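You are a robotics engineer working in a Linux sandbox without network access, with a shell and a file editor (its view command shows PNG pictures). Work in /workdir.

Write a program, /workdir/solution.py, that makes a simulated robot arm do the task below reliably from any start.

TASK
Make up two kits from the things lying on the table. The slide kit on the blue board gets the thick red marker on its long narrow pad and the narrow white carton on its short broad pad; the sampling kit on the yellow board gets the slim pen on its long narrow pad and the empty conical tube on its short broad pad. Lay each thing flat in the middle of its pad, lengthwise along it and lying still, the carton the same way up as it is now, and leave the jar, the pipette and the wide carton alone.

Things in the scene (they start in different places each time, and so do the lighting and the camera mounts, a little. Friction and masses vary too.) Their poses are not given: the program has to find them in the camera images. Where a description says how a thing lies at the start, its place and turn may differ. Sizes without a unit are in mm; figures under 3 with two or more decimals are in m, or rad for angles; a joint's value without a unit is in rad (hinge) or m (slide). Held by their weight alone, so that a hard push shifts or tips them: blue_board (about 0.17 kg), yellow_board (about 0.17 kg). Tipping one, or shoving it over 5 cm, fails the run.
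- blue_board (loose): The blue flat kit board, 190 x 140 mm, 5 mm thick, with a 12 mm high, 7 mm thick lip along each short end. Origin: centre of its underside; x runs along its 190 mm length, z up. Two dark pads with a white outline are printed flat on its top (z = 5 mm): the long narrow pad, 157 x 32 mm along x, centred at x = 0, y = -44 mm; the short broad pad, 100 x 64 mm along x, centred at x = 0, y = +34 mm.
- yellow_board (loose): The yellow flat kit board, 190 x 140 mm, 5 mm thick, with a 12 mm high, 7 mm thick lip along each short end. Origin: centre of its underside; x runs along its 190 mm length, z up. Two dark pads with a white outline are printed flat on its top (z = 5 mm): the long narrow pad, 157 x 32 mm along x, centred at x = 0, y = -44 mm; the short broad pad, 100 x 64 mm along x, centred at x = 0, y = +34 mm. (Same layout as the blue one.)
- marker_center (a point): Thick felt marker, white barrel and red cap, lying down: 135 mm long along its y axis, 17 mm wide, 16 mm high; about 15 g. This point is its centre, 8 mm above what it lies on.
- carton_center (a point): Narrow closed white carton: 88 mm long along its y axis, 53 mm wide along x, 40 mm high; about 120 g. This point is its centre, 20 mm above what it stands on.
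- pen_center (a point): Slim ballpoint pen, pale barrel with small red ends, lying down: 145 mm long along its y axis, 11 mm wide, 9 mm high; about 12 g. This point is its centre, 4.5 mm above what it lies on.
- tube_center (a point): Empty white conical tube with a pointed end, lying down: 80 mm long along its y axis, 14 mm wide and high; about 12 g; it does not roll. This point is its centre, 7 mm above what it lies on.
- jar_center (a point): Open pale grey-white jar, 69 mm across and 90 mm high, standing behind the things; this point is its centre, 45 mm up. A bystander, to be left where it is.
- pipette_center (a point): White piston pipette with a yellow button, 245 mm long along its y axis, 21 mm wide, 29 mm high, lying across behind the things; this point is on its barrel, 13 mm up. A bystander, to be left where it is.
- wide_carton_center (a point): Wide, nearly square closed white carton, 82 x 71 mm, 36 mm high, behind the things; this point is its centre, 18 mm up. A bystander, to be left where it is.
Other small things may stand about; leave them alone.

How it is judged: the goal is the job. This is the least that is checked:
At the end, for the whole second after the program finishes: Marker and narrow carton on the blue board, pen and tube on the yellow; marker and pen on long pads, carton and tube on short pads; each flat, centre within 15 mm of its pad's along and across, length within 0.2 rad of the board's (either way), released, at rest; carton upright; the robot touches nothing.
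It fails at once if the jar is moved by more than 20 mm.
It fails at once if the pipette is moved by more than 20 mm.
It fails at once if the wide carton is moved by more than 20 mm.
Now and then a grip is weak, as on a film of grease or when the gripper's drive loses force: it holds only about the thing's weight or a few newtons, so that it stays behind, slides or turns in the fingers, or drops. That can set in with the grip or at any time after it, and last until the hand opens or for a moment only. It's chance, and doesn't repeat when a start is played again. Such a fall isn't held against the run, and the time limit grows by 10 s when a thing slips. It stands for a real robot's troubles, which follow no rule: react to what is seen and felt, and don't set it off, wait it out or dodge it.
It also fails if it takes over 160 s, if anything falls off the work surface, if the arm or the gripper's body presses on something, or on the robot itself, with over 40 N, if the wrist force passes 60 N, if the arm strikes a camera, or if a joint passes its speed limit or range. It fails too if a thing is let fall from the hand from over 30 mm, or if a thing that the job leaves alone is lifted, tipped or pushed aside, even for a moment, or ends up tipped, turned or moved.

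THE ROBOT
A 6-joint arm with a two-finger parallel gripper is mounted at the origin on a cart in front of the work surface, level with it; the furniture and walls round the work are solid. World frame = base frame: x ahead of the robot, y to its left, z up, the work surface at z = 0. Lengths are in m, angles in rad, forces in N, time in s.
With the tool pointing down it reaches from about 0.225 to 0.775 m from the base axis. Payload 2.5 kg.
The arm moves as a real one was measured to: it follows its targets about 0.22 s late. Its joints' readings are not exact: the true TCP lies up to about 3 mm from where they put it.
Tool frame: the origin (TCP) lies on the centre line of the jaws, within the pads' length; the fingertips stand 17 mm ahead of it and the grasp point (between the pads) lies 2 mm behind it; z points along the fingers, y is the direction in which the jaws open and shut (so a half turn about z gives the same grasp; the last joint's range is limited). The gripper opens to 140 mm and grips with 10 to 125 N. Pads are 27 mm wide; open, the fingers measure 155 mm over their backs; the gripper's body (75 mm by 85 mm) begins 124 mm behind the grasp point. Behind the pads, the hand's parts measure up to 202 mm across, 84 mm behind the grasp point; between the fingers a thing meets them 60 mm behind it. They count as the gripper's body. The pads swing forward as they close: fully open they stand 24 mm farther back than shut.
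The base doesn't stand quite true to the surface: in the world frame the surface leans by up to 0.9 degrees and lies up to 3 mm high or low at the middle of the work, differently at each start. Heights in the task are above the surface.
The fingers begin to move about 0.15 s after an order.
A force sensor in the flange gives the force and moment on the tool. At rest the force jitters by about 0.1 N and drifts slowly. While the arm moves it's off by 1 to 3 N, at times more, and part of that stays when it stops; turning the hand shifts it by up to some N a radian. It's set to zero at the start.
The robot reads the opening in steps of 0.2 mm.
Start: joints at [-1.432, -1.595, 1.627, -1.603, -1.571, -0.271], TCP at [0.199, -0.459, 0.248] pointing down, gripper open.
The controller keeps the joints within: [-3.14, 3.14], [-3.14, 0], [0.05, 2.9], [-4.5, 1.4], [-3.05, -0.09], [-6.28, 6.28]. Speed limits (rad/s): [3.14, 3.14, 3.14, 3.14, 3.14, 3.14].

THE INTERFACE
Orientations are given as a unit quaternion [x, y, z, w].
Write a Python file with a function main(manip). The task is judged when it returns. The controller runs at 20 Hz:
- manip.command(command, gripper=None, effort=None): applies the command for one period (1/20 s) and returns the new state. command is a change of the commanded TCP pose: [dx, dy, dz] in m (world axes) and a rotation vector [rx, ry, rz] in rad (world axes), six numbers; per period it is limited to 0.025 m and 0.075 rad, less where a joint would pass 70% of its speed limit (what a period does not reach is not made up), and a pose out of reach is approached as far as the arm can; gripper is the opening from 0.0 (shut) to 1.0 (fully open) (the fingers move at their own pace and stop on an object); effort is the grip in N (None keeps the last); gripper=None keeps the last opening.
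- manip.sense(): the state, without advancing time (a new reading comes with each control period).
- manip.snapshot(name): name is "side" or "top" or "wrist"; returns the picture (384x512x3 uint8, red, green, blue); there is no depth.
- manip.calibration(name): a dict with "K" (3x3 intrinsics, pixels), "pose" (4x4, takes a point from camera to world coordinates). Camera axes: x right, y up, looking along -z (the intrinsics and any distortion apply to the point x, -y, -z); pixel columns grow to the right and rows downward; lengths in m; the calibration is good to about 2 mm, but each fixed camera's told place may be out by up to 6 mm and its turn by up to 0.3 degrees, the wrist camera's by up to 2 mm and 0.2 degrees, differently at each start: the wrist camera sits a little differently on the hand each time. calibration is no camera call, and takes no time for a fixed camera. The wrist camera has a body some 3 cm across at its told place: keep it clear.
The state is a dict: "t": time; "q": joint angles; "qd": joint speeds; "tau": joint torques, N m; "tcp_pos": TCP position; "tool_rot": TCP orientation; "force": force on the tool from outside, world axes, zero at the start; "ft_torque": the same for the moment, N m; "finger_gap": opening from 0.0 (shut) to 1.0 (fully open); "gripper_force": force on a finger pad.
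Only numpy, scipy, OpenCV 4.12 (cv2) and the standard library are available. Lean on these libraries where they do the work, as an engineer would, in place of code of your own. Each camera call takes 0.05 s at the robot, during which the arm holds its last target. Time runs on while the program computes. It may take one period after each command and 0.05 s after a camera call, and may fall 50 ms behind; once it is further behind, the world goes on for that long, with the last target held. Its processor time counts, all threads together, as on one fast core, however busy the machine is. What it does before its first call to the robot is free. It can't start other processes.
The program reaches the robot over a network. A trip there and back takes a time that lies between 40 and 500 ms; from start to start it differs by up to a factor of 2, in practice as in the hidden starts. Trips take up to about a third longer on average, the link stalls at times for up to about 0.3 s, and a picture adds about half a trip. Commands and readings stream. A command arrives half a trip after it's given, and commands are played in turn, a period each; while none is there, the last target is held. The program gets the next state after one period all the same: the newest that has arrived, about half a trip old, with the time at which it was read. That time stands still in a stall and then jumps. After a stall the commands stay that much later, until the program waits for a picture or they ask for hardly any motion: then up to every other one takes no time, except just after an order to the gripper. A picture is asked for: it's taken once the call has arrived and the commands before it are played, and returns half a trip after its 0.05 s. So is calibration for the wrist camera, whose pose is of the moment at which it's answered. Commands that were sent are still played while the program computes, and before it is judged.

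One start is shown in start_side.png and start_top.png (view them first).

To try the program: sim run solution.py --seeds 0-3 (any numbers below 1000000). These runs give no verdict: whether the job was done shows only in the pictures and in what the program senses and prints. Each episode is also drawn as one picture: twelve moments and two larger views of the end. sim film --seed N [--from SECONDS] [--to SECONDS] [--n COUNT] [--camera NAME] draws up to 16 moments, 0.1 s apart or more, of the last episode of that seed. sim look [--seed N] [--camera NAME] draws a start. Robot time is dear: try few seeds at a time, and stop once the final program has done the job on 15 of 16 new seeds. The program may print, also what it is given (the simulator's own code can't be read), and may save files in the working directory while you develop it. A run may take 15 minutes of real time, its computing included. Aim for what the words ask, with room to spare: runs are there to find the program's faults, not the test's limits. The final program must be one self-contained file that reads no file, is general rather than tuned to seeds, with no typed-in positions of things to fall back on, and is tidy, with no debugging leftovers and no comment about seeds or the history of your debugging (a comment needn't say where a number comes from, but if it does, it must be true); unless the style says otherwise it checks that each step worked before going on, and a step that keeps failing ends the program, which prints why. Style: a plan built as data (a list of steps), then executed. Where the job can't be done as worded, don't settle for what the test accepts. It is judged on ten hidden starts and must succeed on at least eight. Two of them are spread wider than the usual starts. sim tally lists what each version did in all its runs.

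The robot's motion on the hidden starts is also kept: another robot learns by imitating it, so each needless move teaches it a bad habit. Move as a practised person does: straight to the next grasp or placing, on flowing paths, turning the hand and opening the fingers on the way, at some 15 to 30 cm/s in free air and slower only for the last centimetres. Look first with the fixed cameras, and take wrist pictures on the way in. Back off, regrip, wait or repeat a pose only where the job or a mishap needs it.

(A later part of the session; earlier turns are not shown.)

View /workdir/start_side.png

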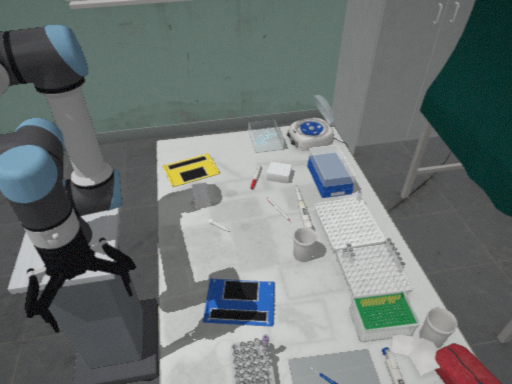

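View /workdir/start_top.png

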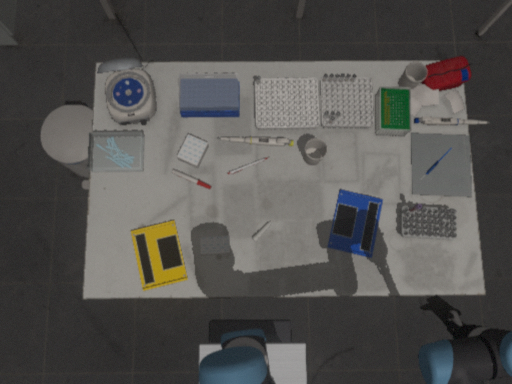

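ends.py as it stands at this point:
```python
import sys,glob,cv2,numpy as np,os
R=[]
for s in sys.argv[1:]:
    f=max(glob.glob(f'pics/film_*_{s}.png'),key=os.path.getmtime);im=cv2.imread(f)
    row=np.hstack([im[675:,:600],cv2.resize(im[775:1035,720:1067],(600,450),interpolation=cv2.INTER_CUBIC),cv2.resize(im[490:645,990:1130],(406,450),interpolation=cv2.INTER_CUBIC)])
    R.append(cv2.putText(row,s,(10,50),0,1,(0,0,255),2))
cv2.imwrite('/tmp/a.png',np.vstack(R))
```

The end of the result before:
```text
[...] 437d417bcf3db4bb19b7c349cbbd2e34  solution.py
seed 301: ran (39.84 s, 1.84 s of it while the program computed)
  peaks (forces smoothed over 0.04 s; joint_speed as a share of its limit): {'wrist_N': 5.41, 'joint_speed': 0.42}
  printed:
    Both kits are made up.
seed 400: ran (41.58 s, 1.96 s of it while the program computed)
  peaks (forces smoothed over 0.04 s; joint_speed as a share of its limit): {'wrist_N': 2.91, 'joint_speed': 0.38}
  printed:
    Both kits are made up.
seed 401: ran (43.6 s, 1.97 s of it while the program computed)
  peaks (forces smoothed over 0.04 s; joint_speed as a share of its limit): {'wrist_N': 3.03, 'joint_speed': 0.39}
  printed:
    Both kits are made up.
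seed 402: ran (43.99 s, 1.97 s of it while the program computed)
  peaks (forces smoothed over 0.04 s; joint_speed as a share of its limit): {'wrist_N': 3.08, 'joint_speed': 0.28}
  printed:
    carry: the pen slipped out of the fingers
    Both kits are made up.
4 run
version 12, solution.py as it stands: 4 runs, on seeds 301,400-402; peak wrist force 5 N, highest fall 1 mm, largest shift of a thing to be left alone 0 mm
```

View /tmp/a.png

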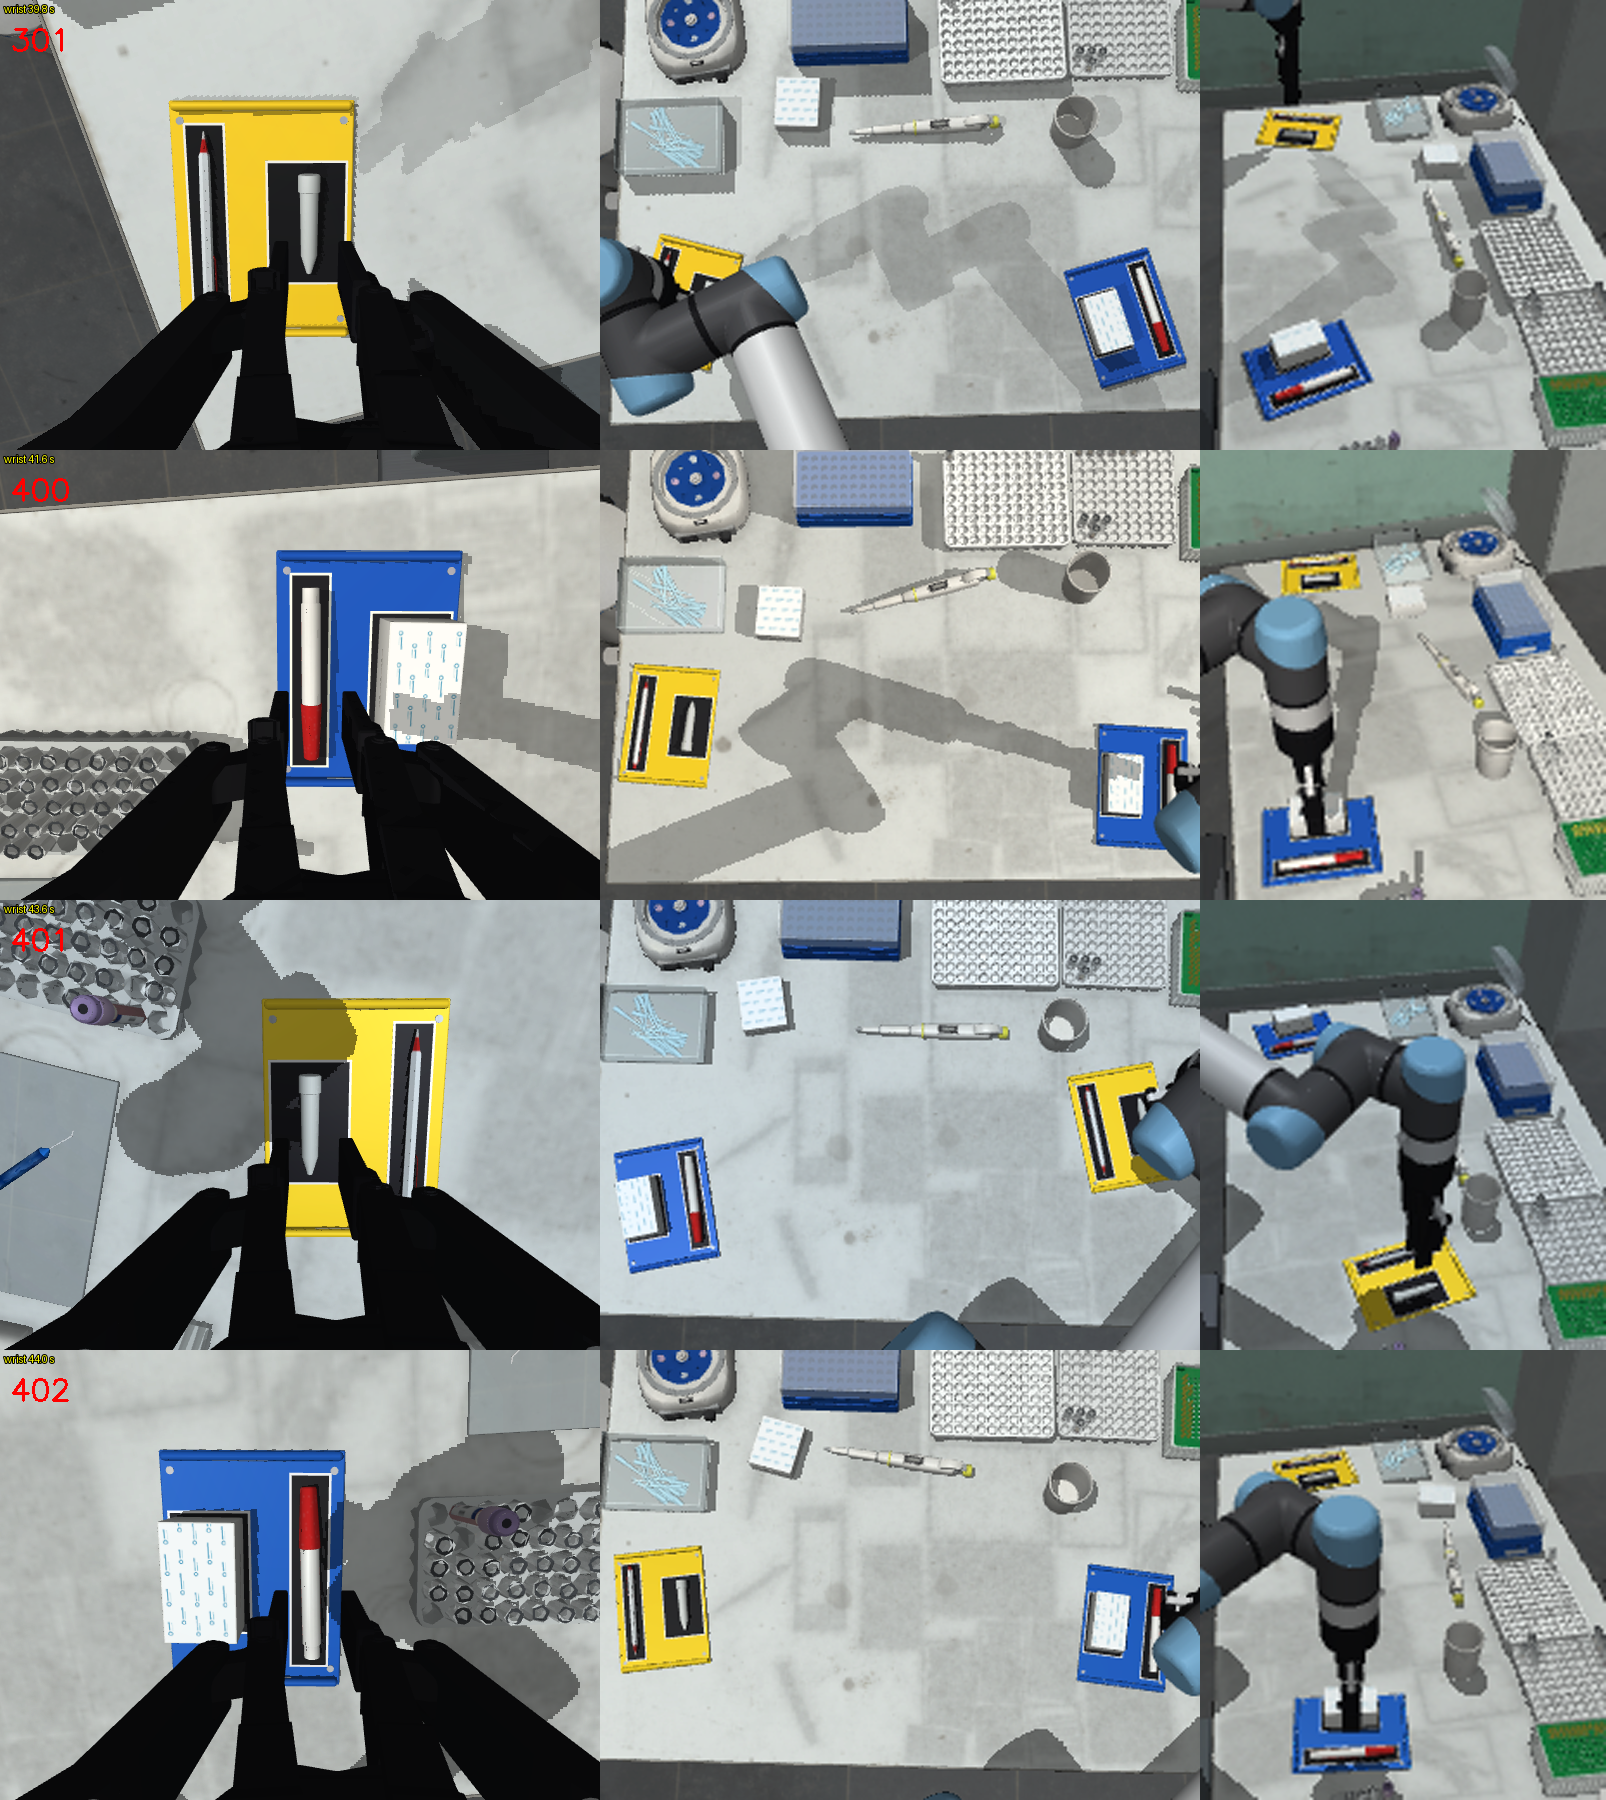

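```bash
cd /workdir; sim run solution.py --seeds 403-406 | grep -v drawn; python3 ends.py 403 404 405 406; sim tally | tail -1
```

View /tmp/a.png

```text
seed 403: ran (47.82 s, 2.02 s of it while the program computed)
  peaks (forces smoothed over 0.04 s; joint_speed as a share of its limit): {'wrist_N': 3.27, 'joint_speed': 0.36}
  printed:
    carry: the pen slipped out of the fingers
    carry: the pen slipped out of the fingers
    Both kits are made up.
seed 404: ran (42.0 s, 1.93 s of it while the program computed)
  peaks (forces smoothed over 0.04 s; joint_speed as a share of its limit): {'wrist_N': 3.22, 'joint_speed': 0.33}
  printed:
    Both kits are made up.
seed 405: ran (41.53 s, 2.01 s of it while the program computed)
  peaks (forces smoothed over 0.04 s; joint_speed as a share of its limit): {'wrist_N': 3.39, 'joint_speed': 0.41}
  printed:
    Both kits are made up.
seed 406: ran (37.75 s, 1.95 s of it while the program computed)
  peaks (forces smoothed over 0.04 s; joint_speed as a share of its limit): {'wrist_N': 3.18, 'joint_speed': 0.31}
  printed:
    Both kits are made up.
4 run
version 12, solution.py as it stands: 8 runs, on seeds 301,400-406; peak wrist force 5 N, highest fall 1 mm, largest shift of a thing to be left alone 0 mm
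```

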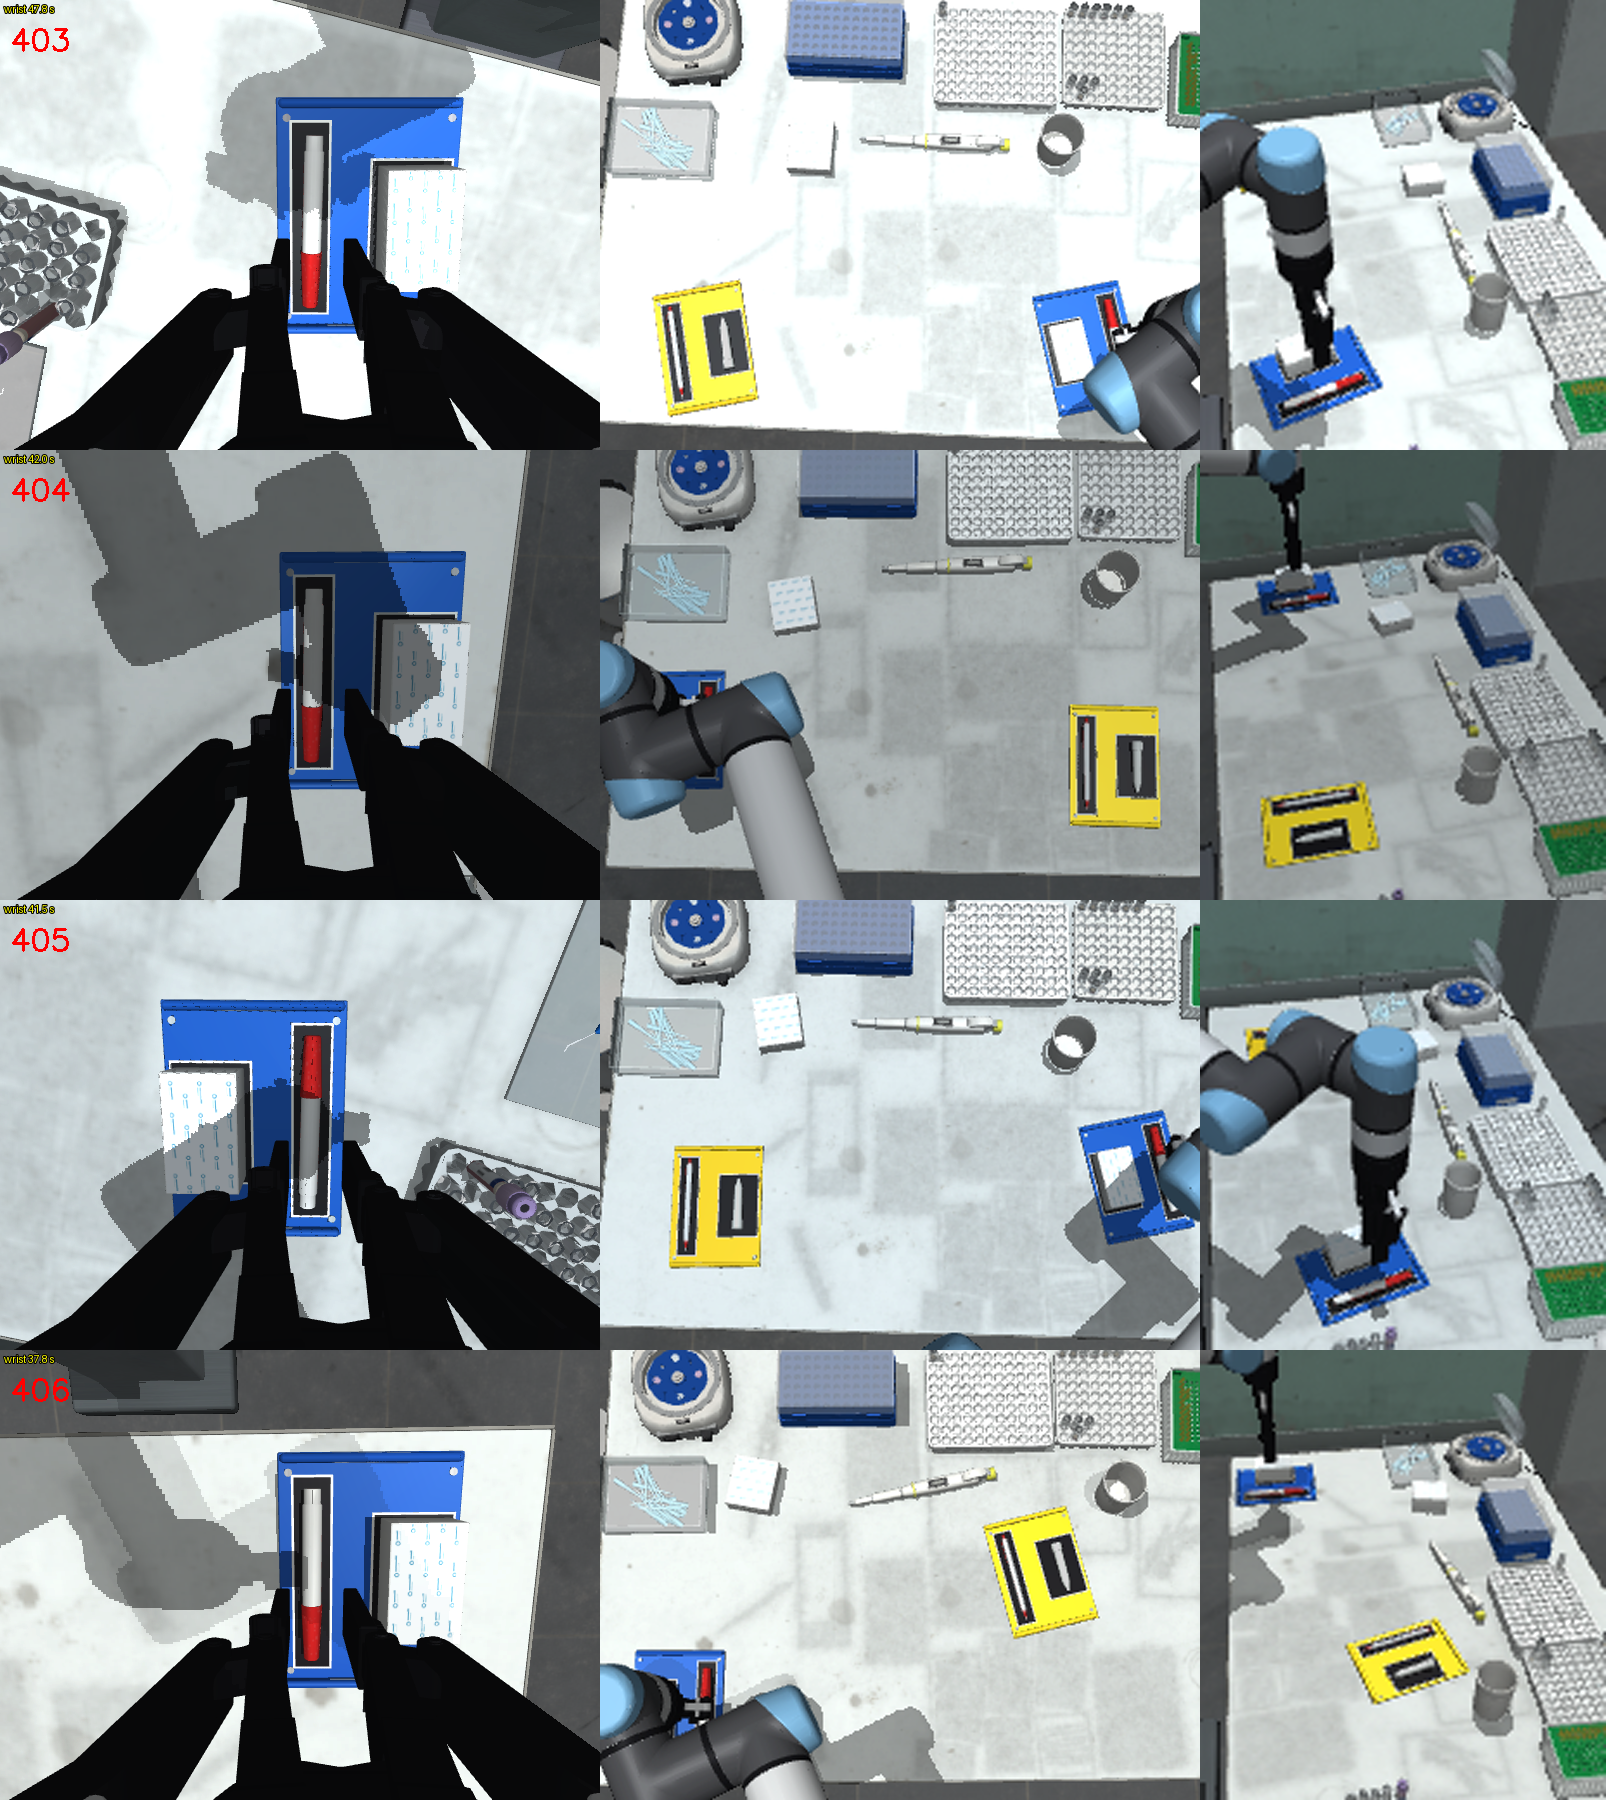

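```bash
cd /workdir; sim film --seed 403 --from 4 --to 24 --n 16 --camera wrist
```

```text
picture: /workdir/pics/part_3_403.png
```

View /workdir/pics/part_3_403.png

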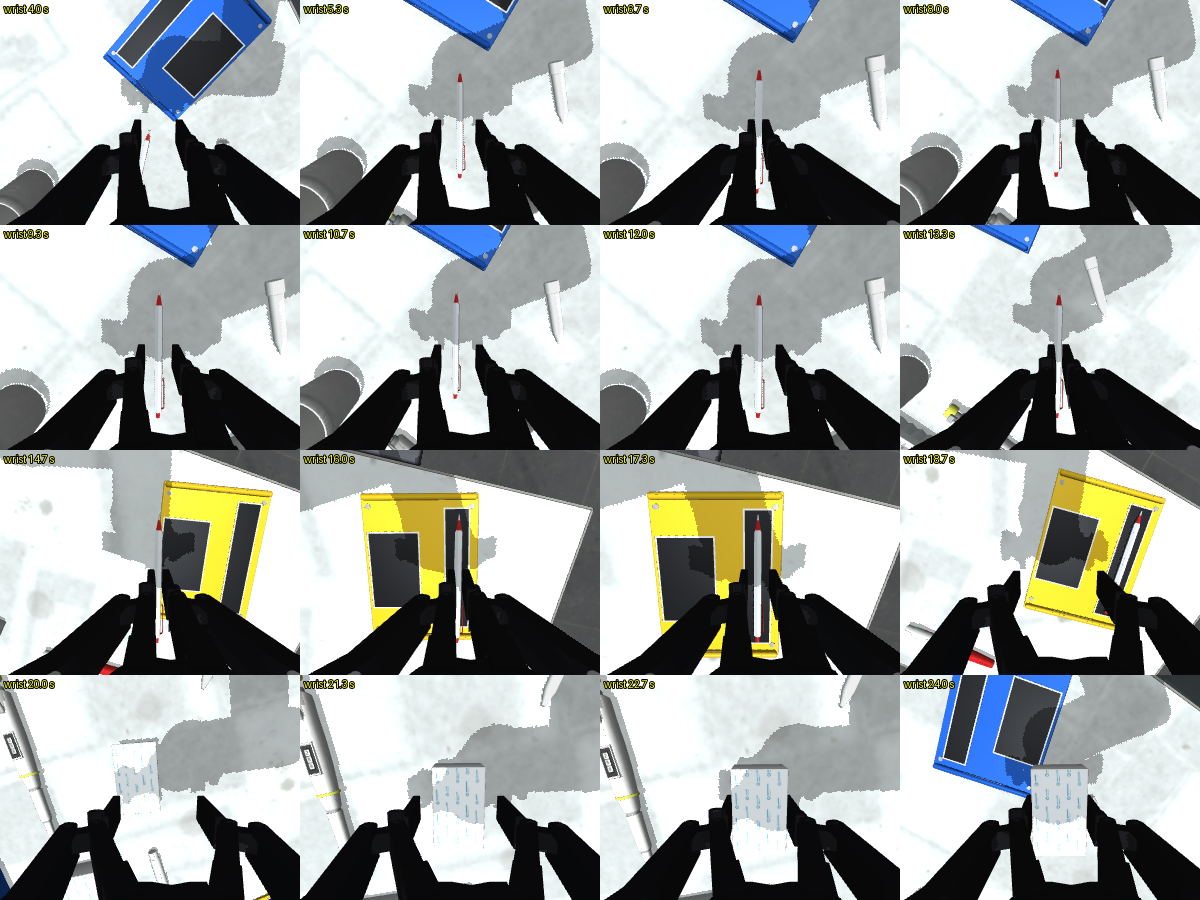

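```bash
cd /workdir; sim run solution.py --seeds 407-410 | grep -v drawn; python3 ends.py 407 408 409 410; sim tally | tail -1
```

View /tmp/a.png

```text
seed 407: ran (41.82 s, 2.01 s of it while the program computed)
  peaks (forces smoothed over 0.04 s; joint_speed as a share of its limit): {'wrist_N': 3.5, 'joint_speed': 0.4}
  printed:
    Both kits are made up.
seed 408: ran (38.47 s, 2.02 s of it while the program computed)
  peaks (forces smoothed over 0.04 s; joint_speed as a share of its limit): {'wrist_N': 4.65, 'joint_speed': 0.42}
  printed:
    Both kits are made up.
seed 409: ran (41.45 s, 2.07 s of it while the program computed)
  peaks (forces smoothed over 0.04 s; joint_speed as a share of its limit): {'wrist_N': 3.86, 'joint_speed': 0.36}
  printed:
    Both kits are made up.
seed 410: ran (42.8 s, 1.93 s of it while the program computed)
  peaks (forces smoothed over 0.04 s; joint_speed as a share of its limit): {'wrist_N': 2.62, 'joint_speed': 0.35}
  printed:
    Both kits are made up.
4 run
version 12, solution.py as it stands: 12 runs, on seeds 301,400-410; peak wrist force 5 N, highest fall 1 mm, largest shift of a thing to be left alone 1 mm
```

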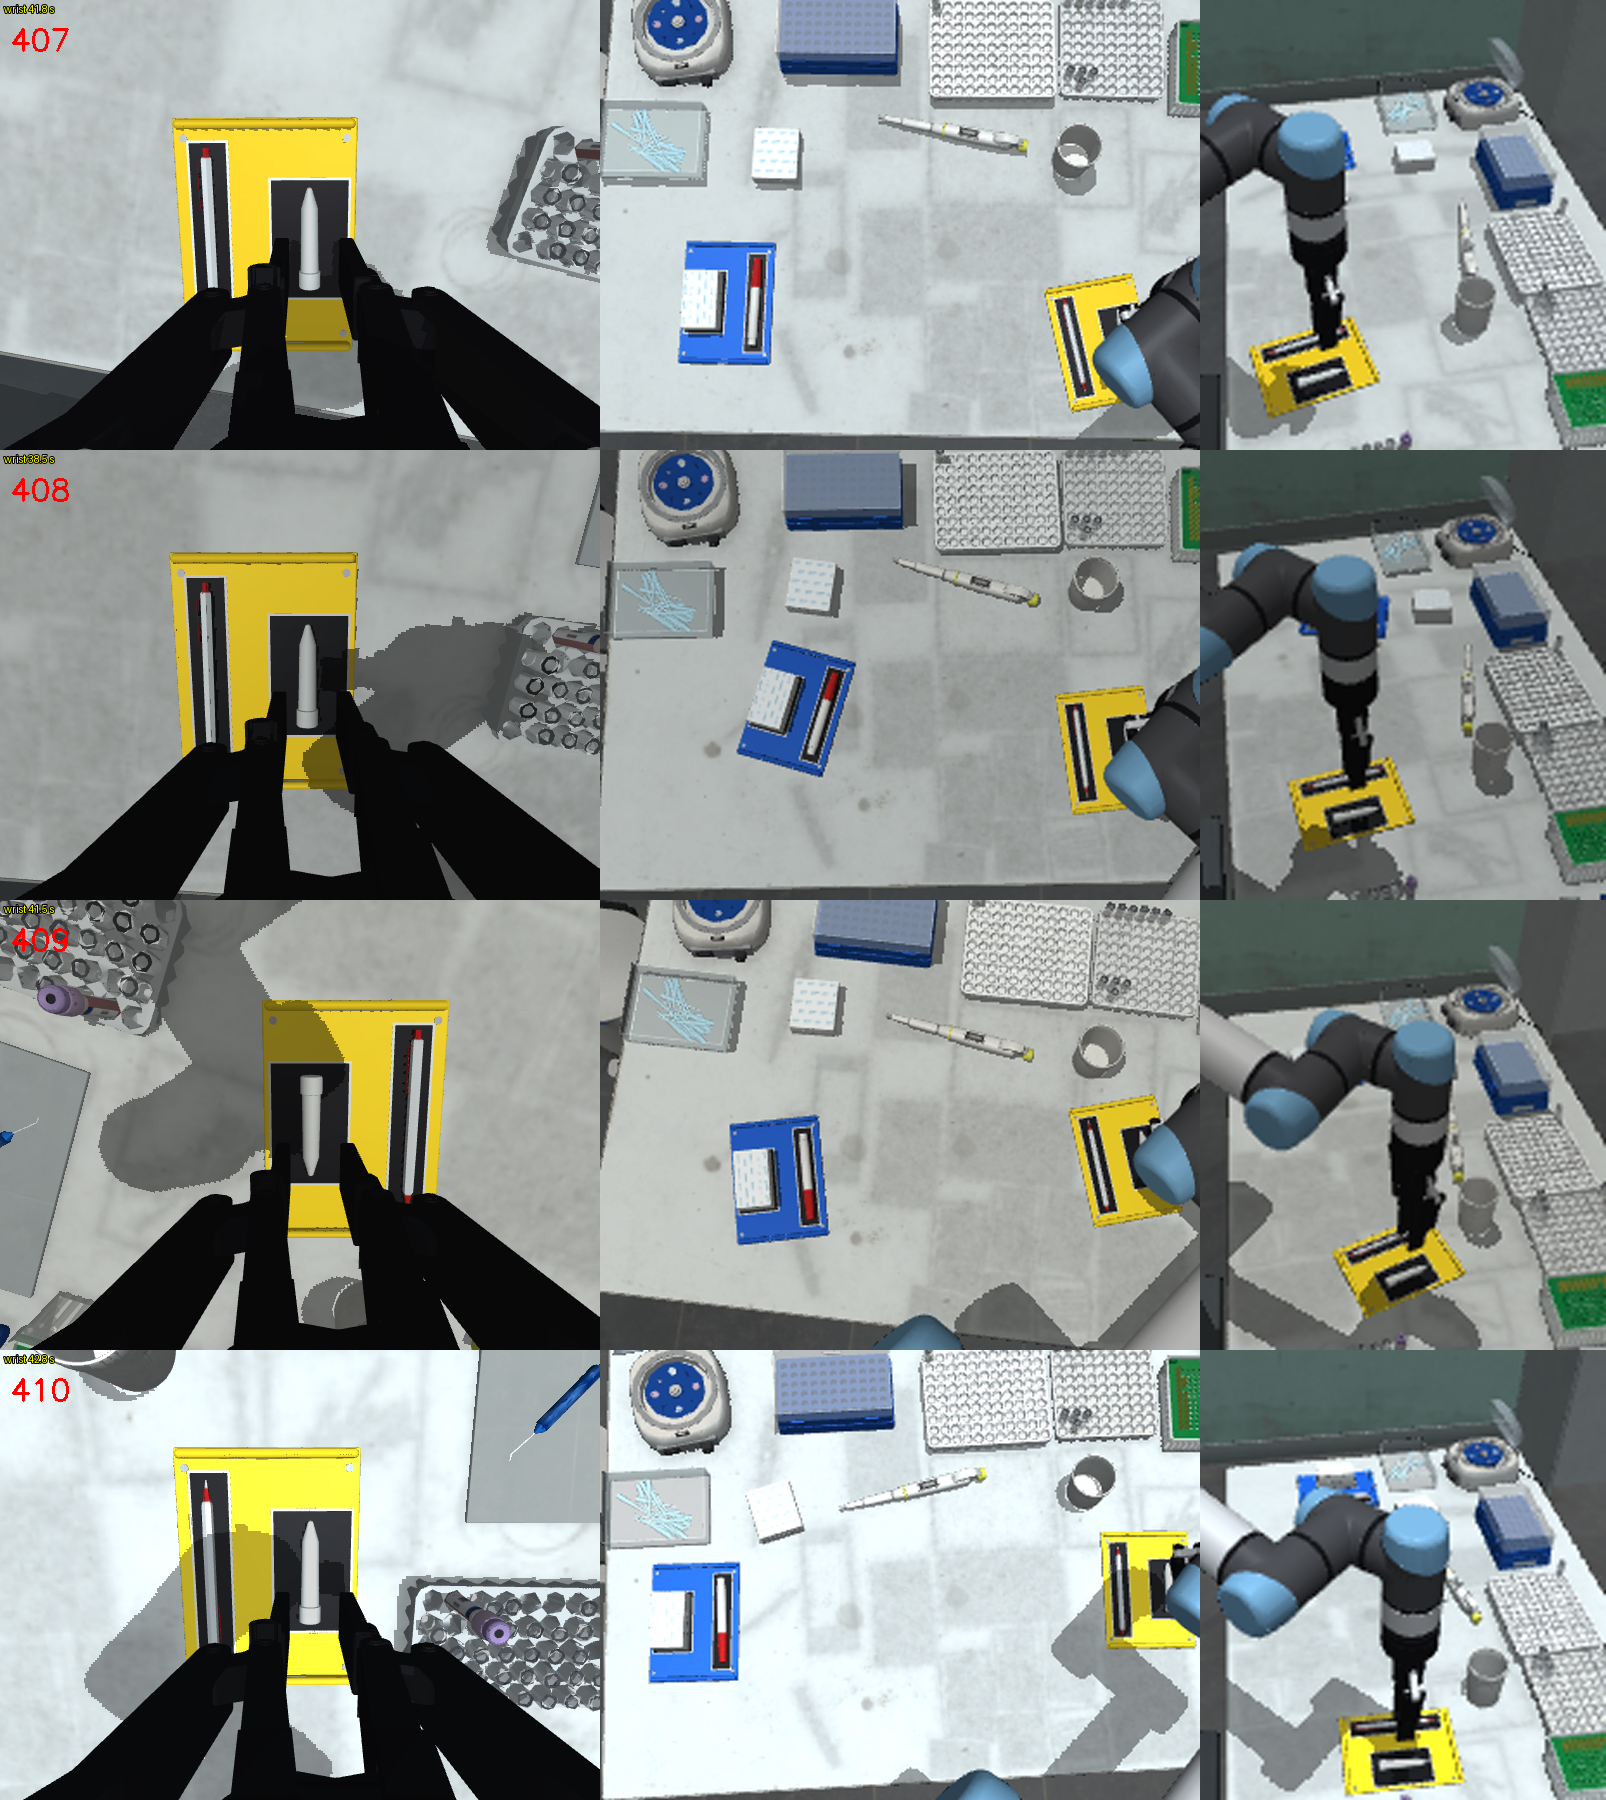

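```bash
cd /workdir; python3 - <<'E'
import subprocess,cv2,numpy as np
R=[]
for s in (407,408,409,410):
    o=subprocess.run(f'sim look --seed {s} --camera top',shell=True,capture_output=True,text=True).stdout
    im=cv2.imread([w for w in o.split() if w.endswith('.png')][0]);h,w=im.shape[:2]
    R.append(cv2.putText(cv2.resize(im[int(h*.25):int(h*.72),int(w*.25):int(w*.78)],(810,540),interpolation=cv2.INTER_CUBIC),str(s),(10,40),0,1,(0,0,255),2))
cv2.imwrite('/tmp/a.png',np.vstack([np.hstack(R[:2]),np.hstack(R[2:])]))
E
```

View /tmp/a.png

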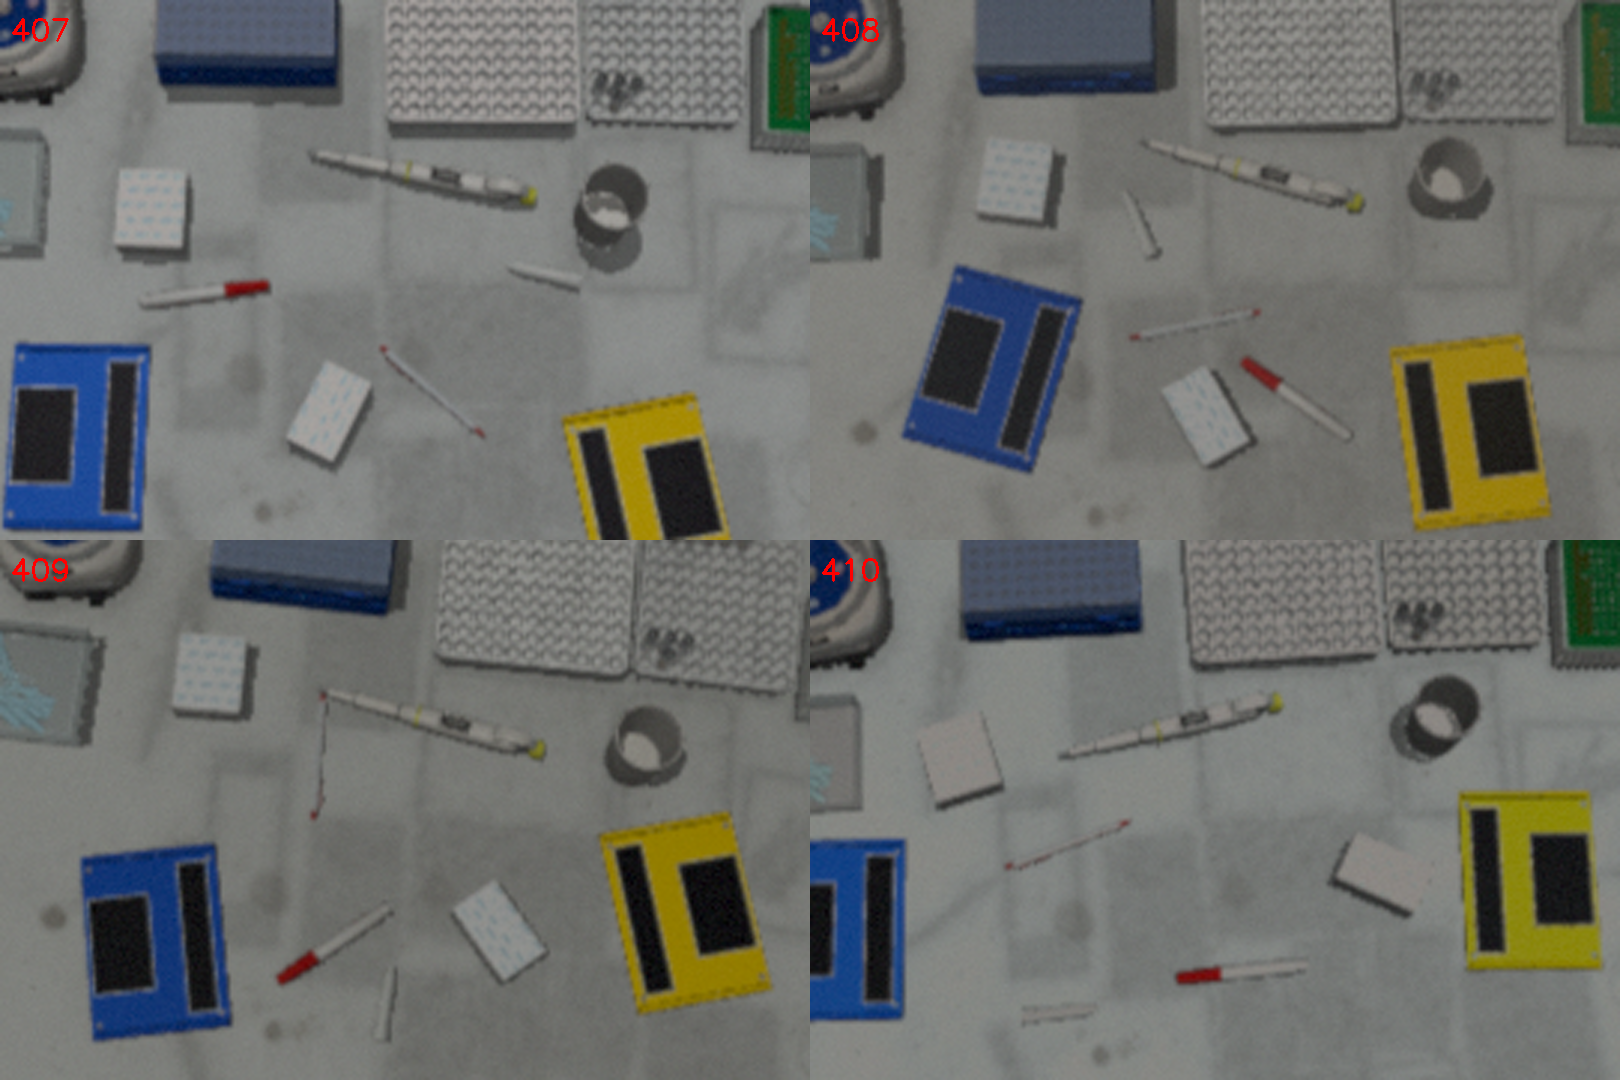

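```bash
cd /workdir; sim run solution.py --seeds 411-415 | grep -v drawn; python3 ends.py 411 412 413 414 415; python3 -c "
import cv2;im=cv2.imread('/tmp/a.png');cv2.imwrite('/tmp/a.png',cv2.resize(im,None,fx=.85,fy=.85,interpolation=cv2.INTER_AREA))"; sim tally; md5sum solution.py
```

View /tmp/a.png

```text
seed 411: ran (44.6 s, 2.08 s of it while the program computed)
  peaks (forces smoothed over 0.04 s; joint_speed as a share of its limit): {'wrist_N': 3.82, 'joint_speed': 0.4}
  printed:
    carry: the carton slipped out of the fingers
    Both kits are made up.
seed 412: ran (37.77 s, 1.95 s of it while the program computed)
  peaks (forces smoothed over 0.04 s; joint_speed as a share of its limit): {'wrist_N': 3.07, 'joint_speed': 0.3}
  printed:
    Both kits are made up.
seed 413: ran (39.82 s, 1.82 s of it while the program computed)
  peaks (forces smoothed over 0.04 s; joint_speed as a share of its limit): {'wrist_N': 3.39, 'joint_speed': 0.41}
  printed:
    Both kits are made up.
seed 414: ran (39.11 s, 1.84 s of it while the program computed)
  peaks (forces smoothed over 0.04 s; joint_speed as a share of its limit): {'wrist_N': 2.9, 'joint_speed': 0.35}
  printed:
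    Both kits are made up.
seed 415: ran (45.52 s, 2.01 s of it while the program computed)
  peaks (forces smoothed over 0.04 s; joint_speed as a share of its limit): {'wrist_N': 17.12, 'joint_speed': 0.32}
  printed:
    carry: the pen slipped out of the fingers
    Both kits are made up.
5 run
version 1, probe.py: 1 runs, on seeds 5; peak wrist force 1 N, highest fall 0 mm, largest shift of a thing to be left alone 0 mm
version 2, probe.py: 1 runs, on seeds 5; peak wrist force 61 N, highest fall 0 mm, largest shift of a thing to be left alone 0 mm
version 3, dev.py: 1 runs, on seeds 5; peak wrist force 3 N, highest fall 1 mm, largest shift of a thing to be left alone 0 mm
version 4, dev.py: 3 runs, on seeds 1-3; peak wrist force 5 N, highest fall 9 mm, largest shift of a thing to be left alone 56 mm
version 5, dev.py: 2 runs, on seeds 1,61; peak wrist force 8 N, highest fall 1 mm, largest shift of a thing to be left alone 1 mm
version 6, dev.py: 6 runs, on seeds 20,24,32,90,123,151; peak wrist force 7 N, highest fall 3 mm, largest shift of a thing to be left alone 0 mm
version 7, dev.py: 4 runs, on seeds 32,65,111,129; peak wrist force 4 N, highest fall 1 mm, largest shift of a thing to be left alone 0 mm
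version 8, solution.py: 8 runs, on seeds 200-207; peak wrist force 5 N, highest fall 2 mm, largest shift of a thing to be left alone 0 mm
version 9, fault.py: 1 runs, on seeds 204; peak wrist force 3 N, highest fall 0 mm, largest shift of a thing to be left alone 0 mm
version 10, solution.py: 4 runs, on seeds 300-303; peak wrist force 25 N, highest fall 0 mm, largest shift of a thing to be left alone 0 mm
version 11, dev.py: 1 runs, on seeds 301; peak wrist force 21 N, highest fall 0 mm, largest shift of a thing to be left alone 0 mm
version 12, solution.py as it stands: 17 runs, on seeds 301,400-415; peak wrist force 17 N, highest fall 2 mm, largest shift of a thing to be left alone 1 mm
437d417bcf3db4bb19b7c349cbbd2e34  solution.py
```

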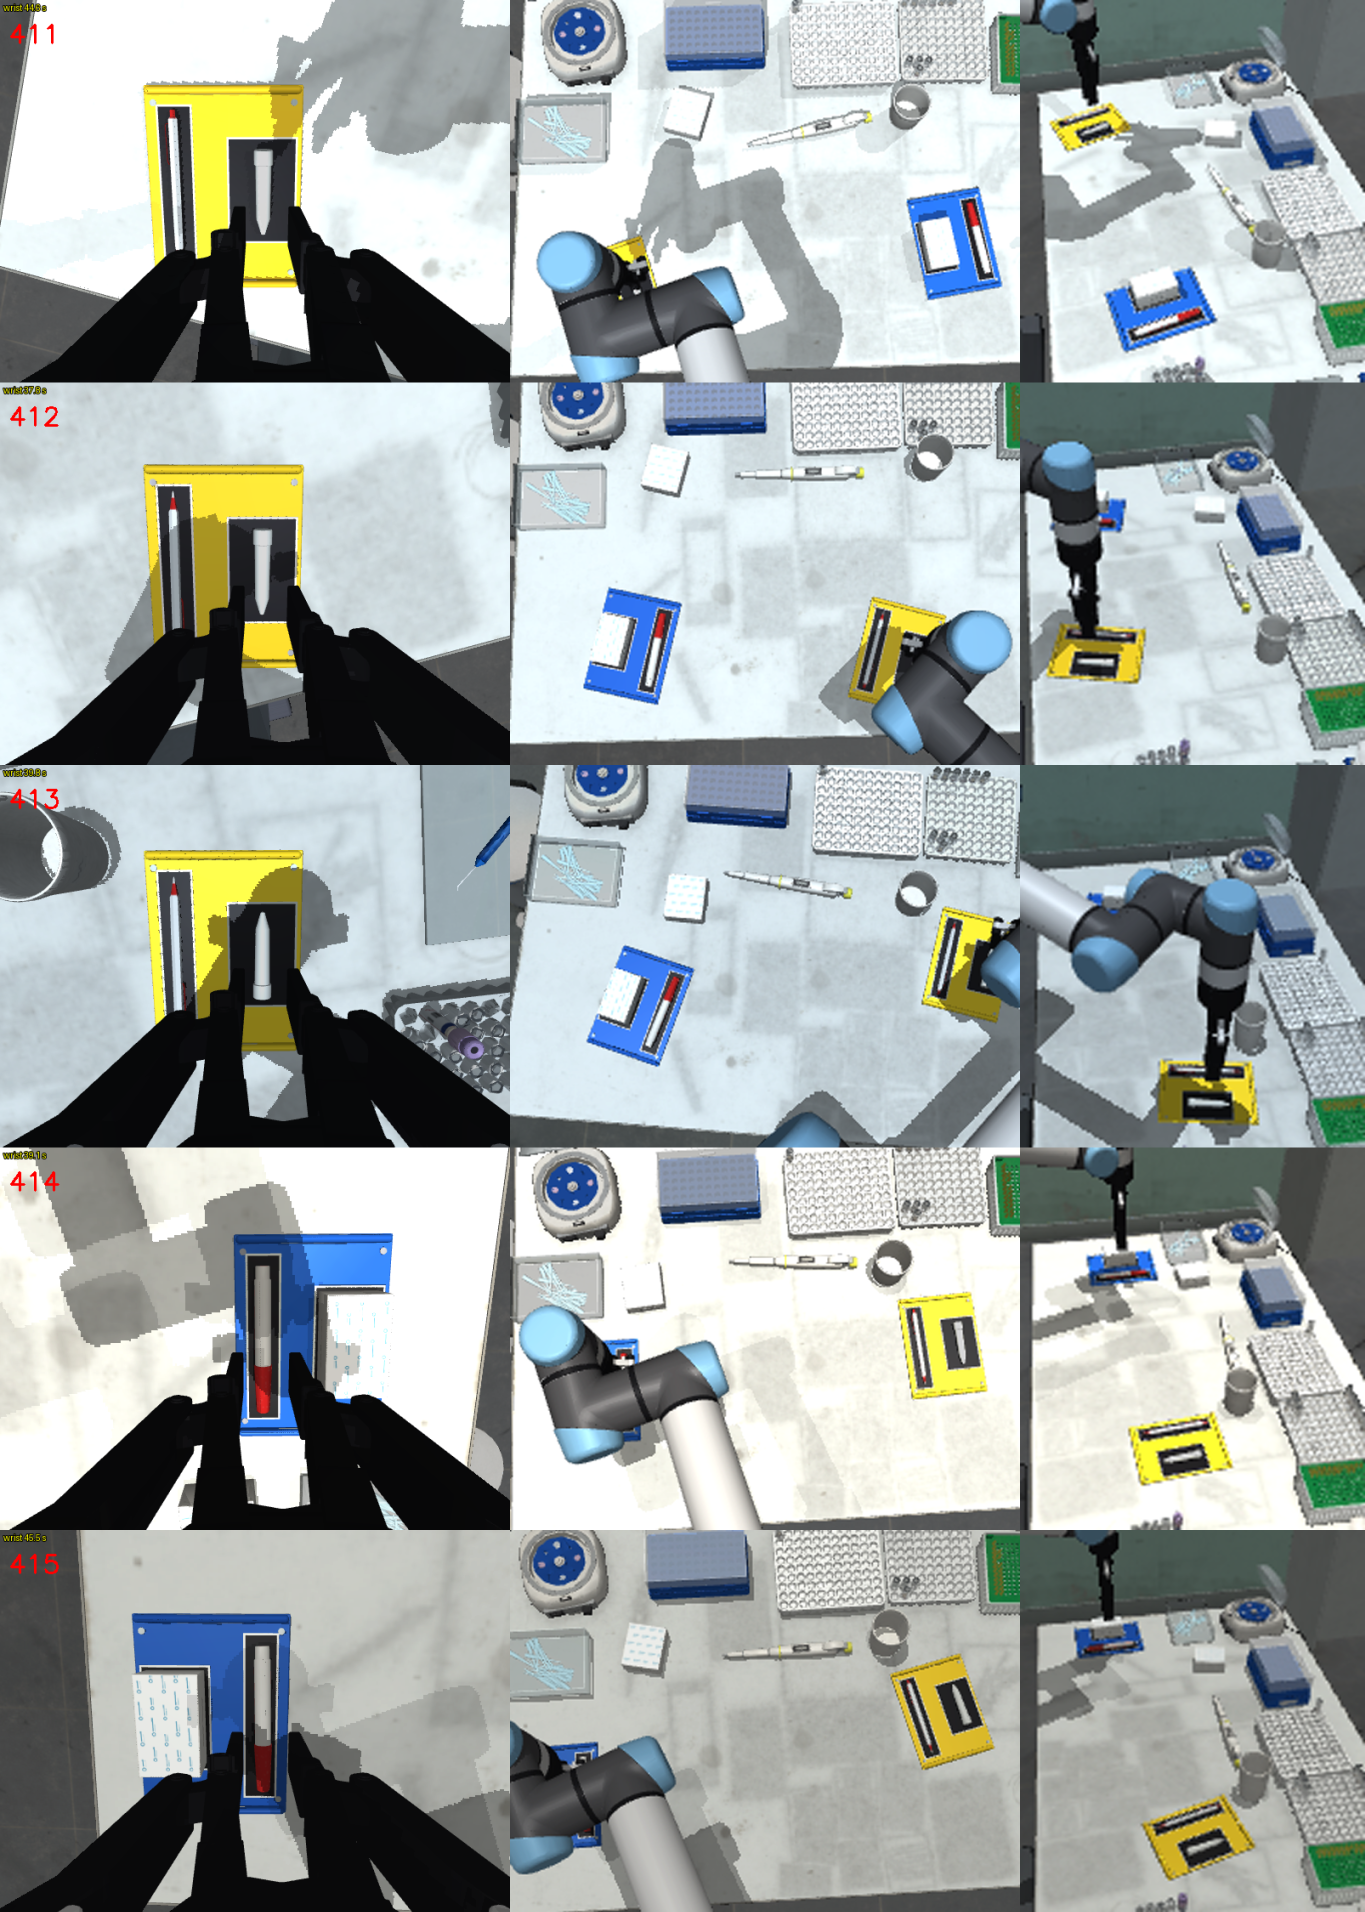

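```bash
cd /workdir; grep -n -i -E "seed|debug|print\(|open\(|pickle|^import|^from" solution.py; wc -l solution.py
```

```text
9:import collections
10:import copy
11:import itertools
12:from dataclasses import dataclass
14:import cv2
15:import numpy as np
16:from scipy.ndimage import gaussian_filter1d, maximum_filter
17:from scipy.optimize import least_squares
18:from scipy.spatial import ConvexHull
19:from scipy.spatial.transform import Rotation
1237:            print(f"{step.action}: {failure}")
1248:        print("Both kits are made up.")
1250:        print(f"Stopped: {failure}.")
1250 solution.py
```

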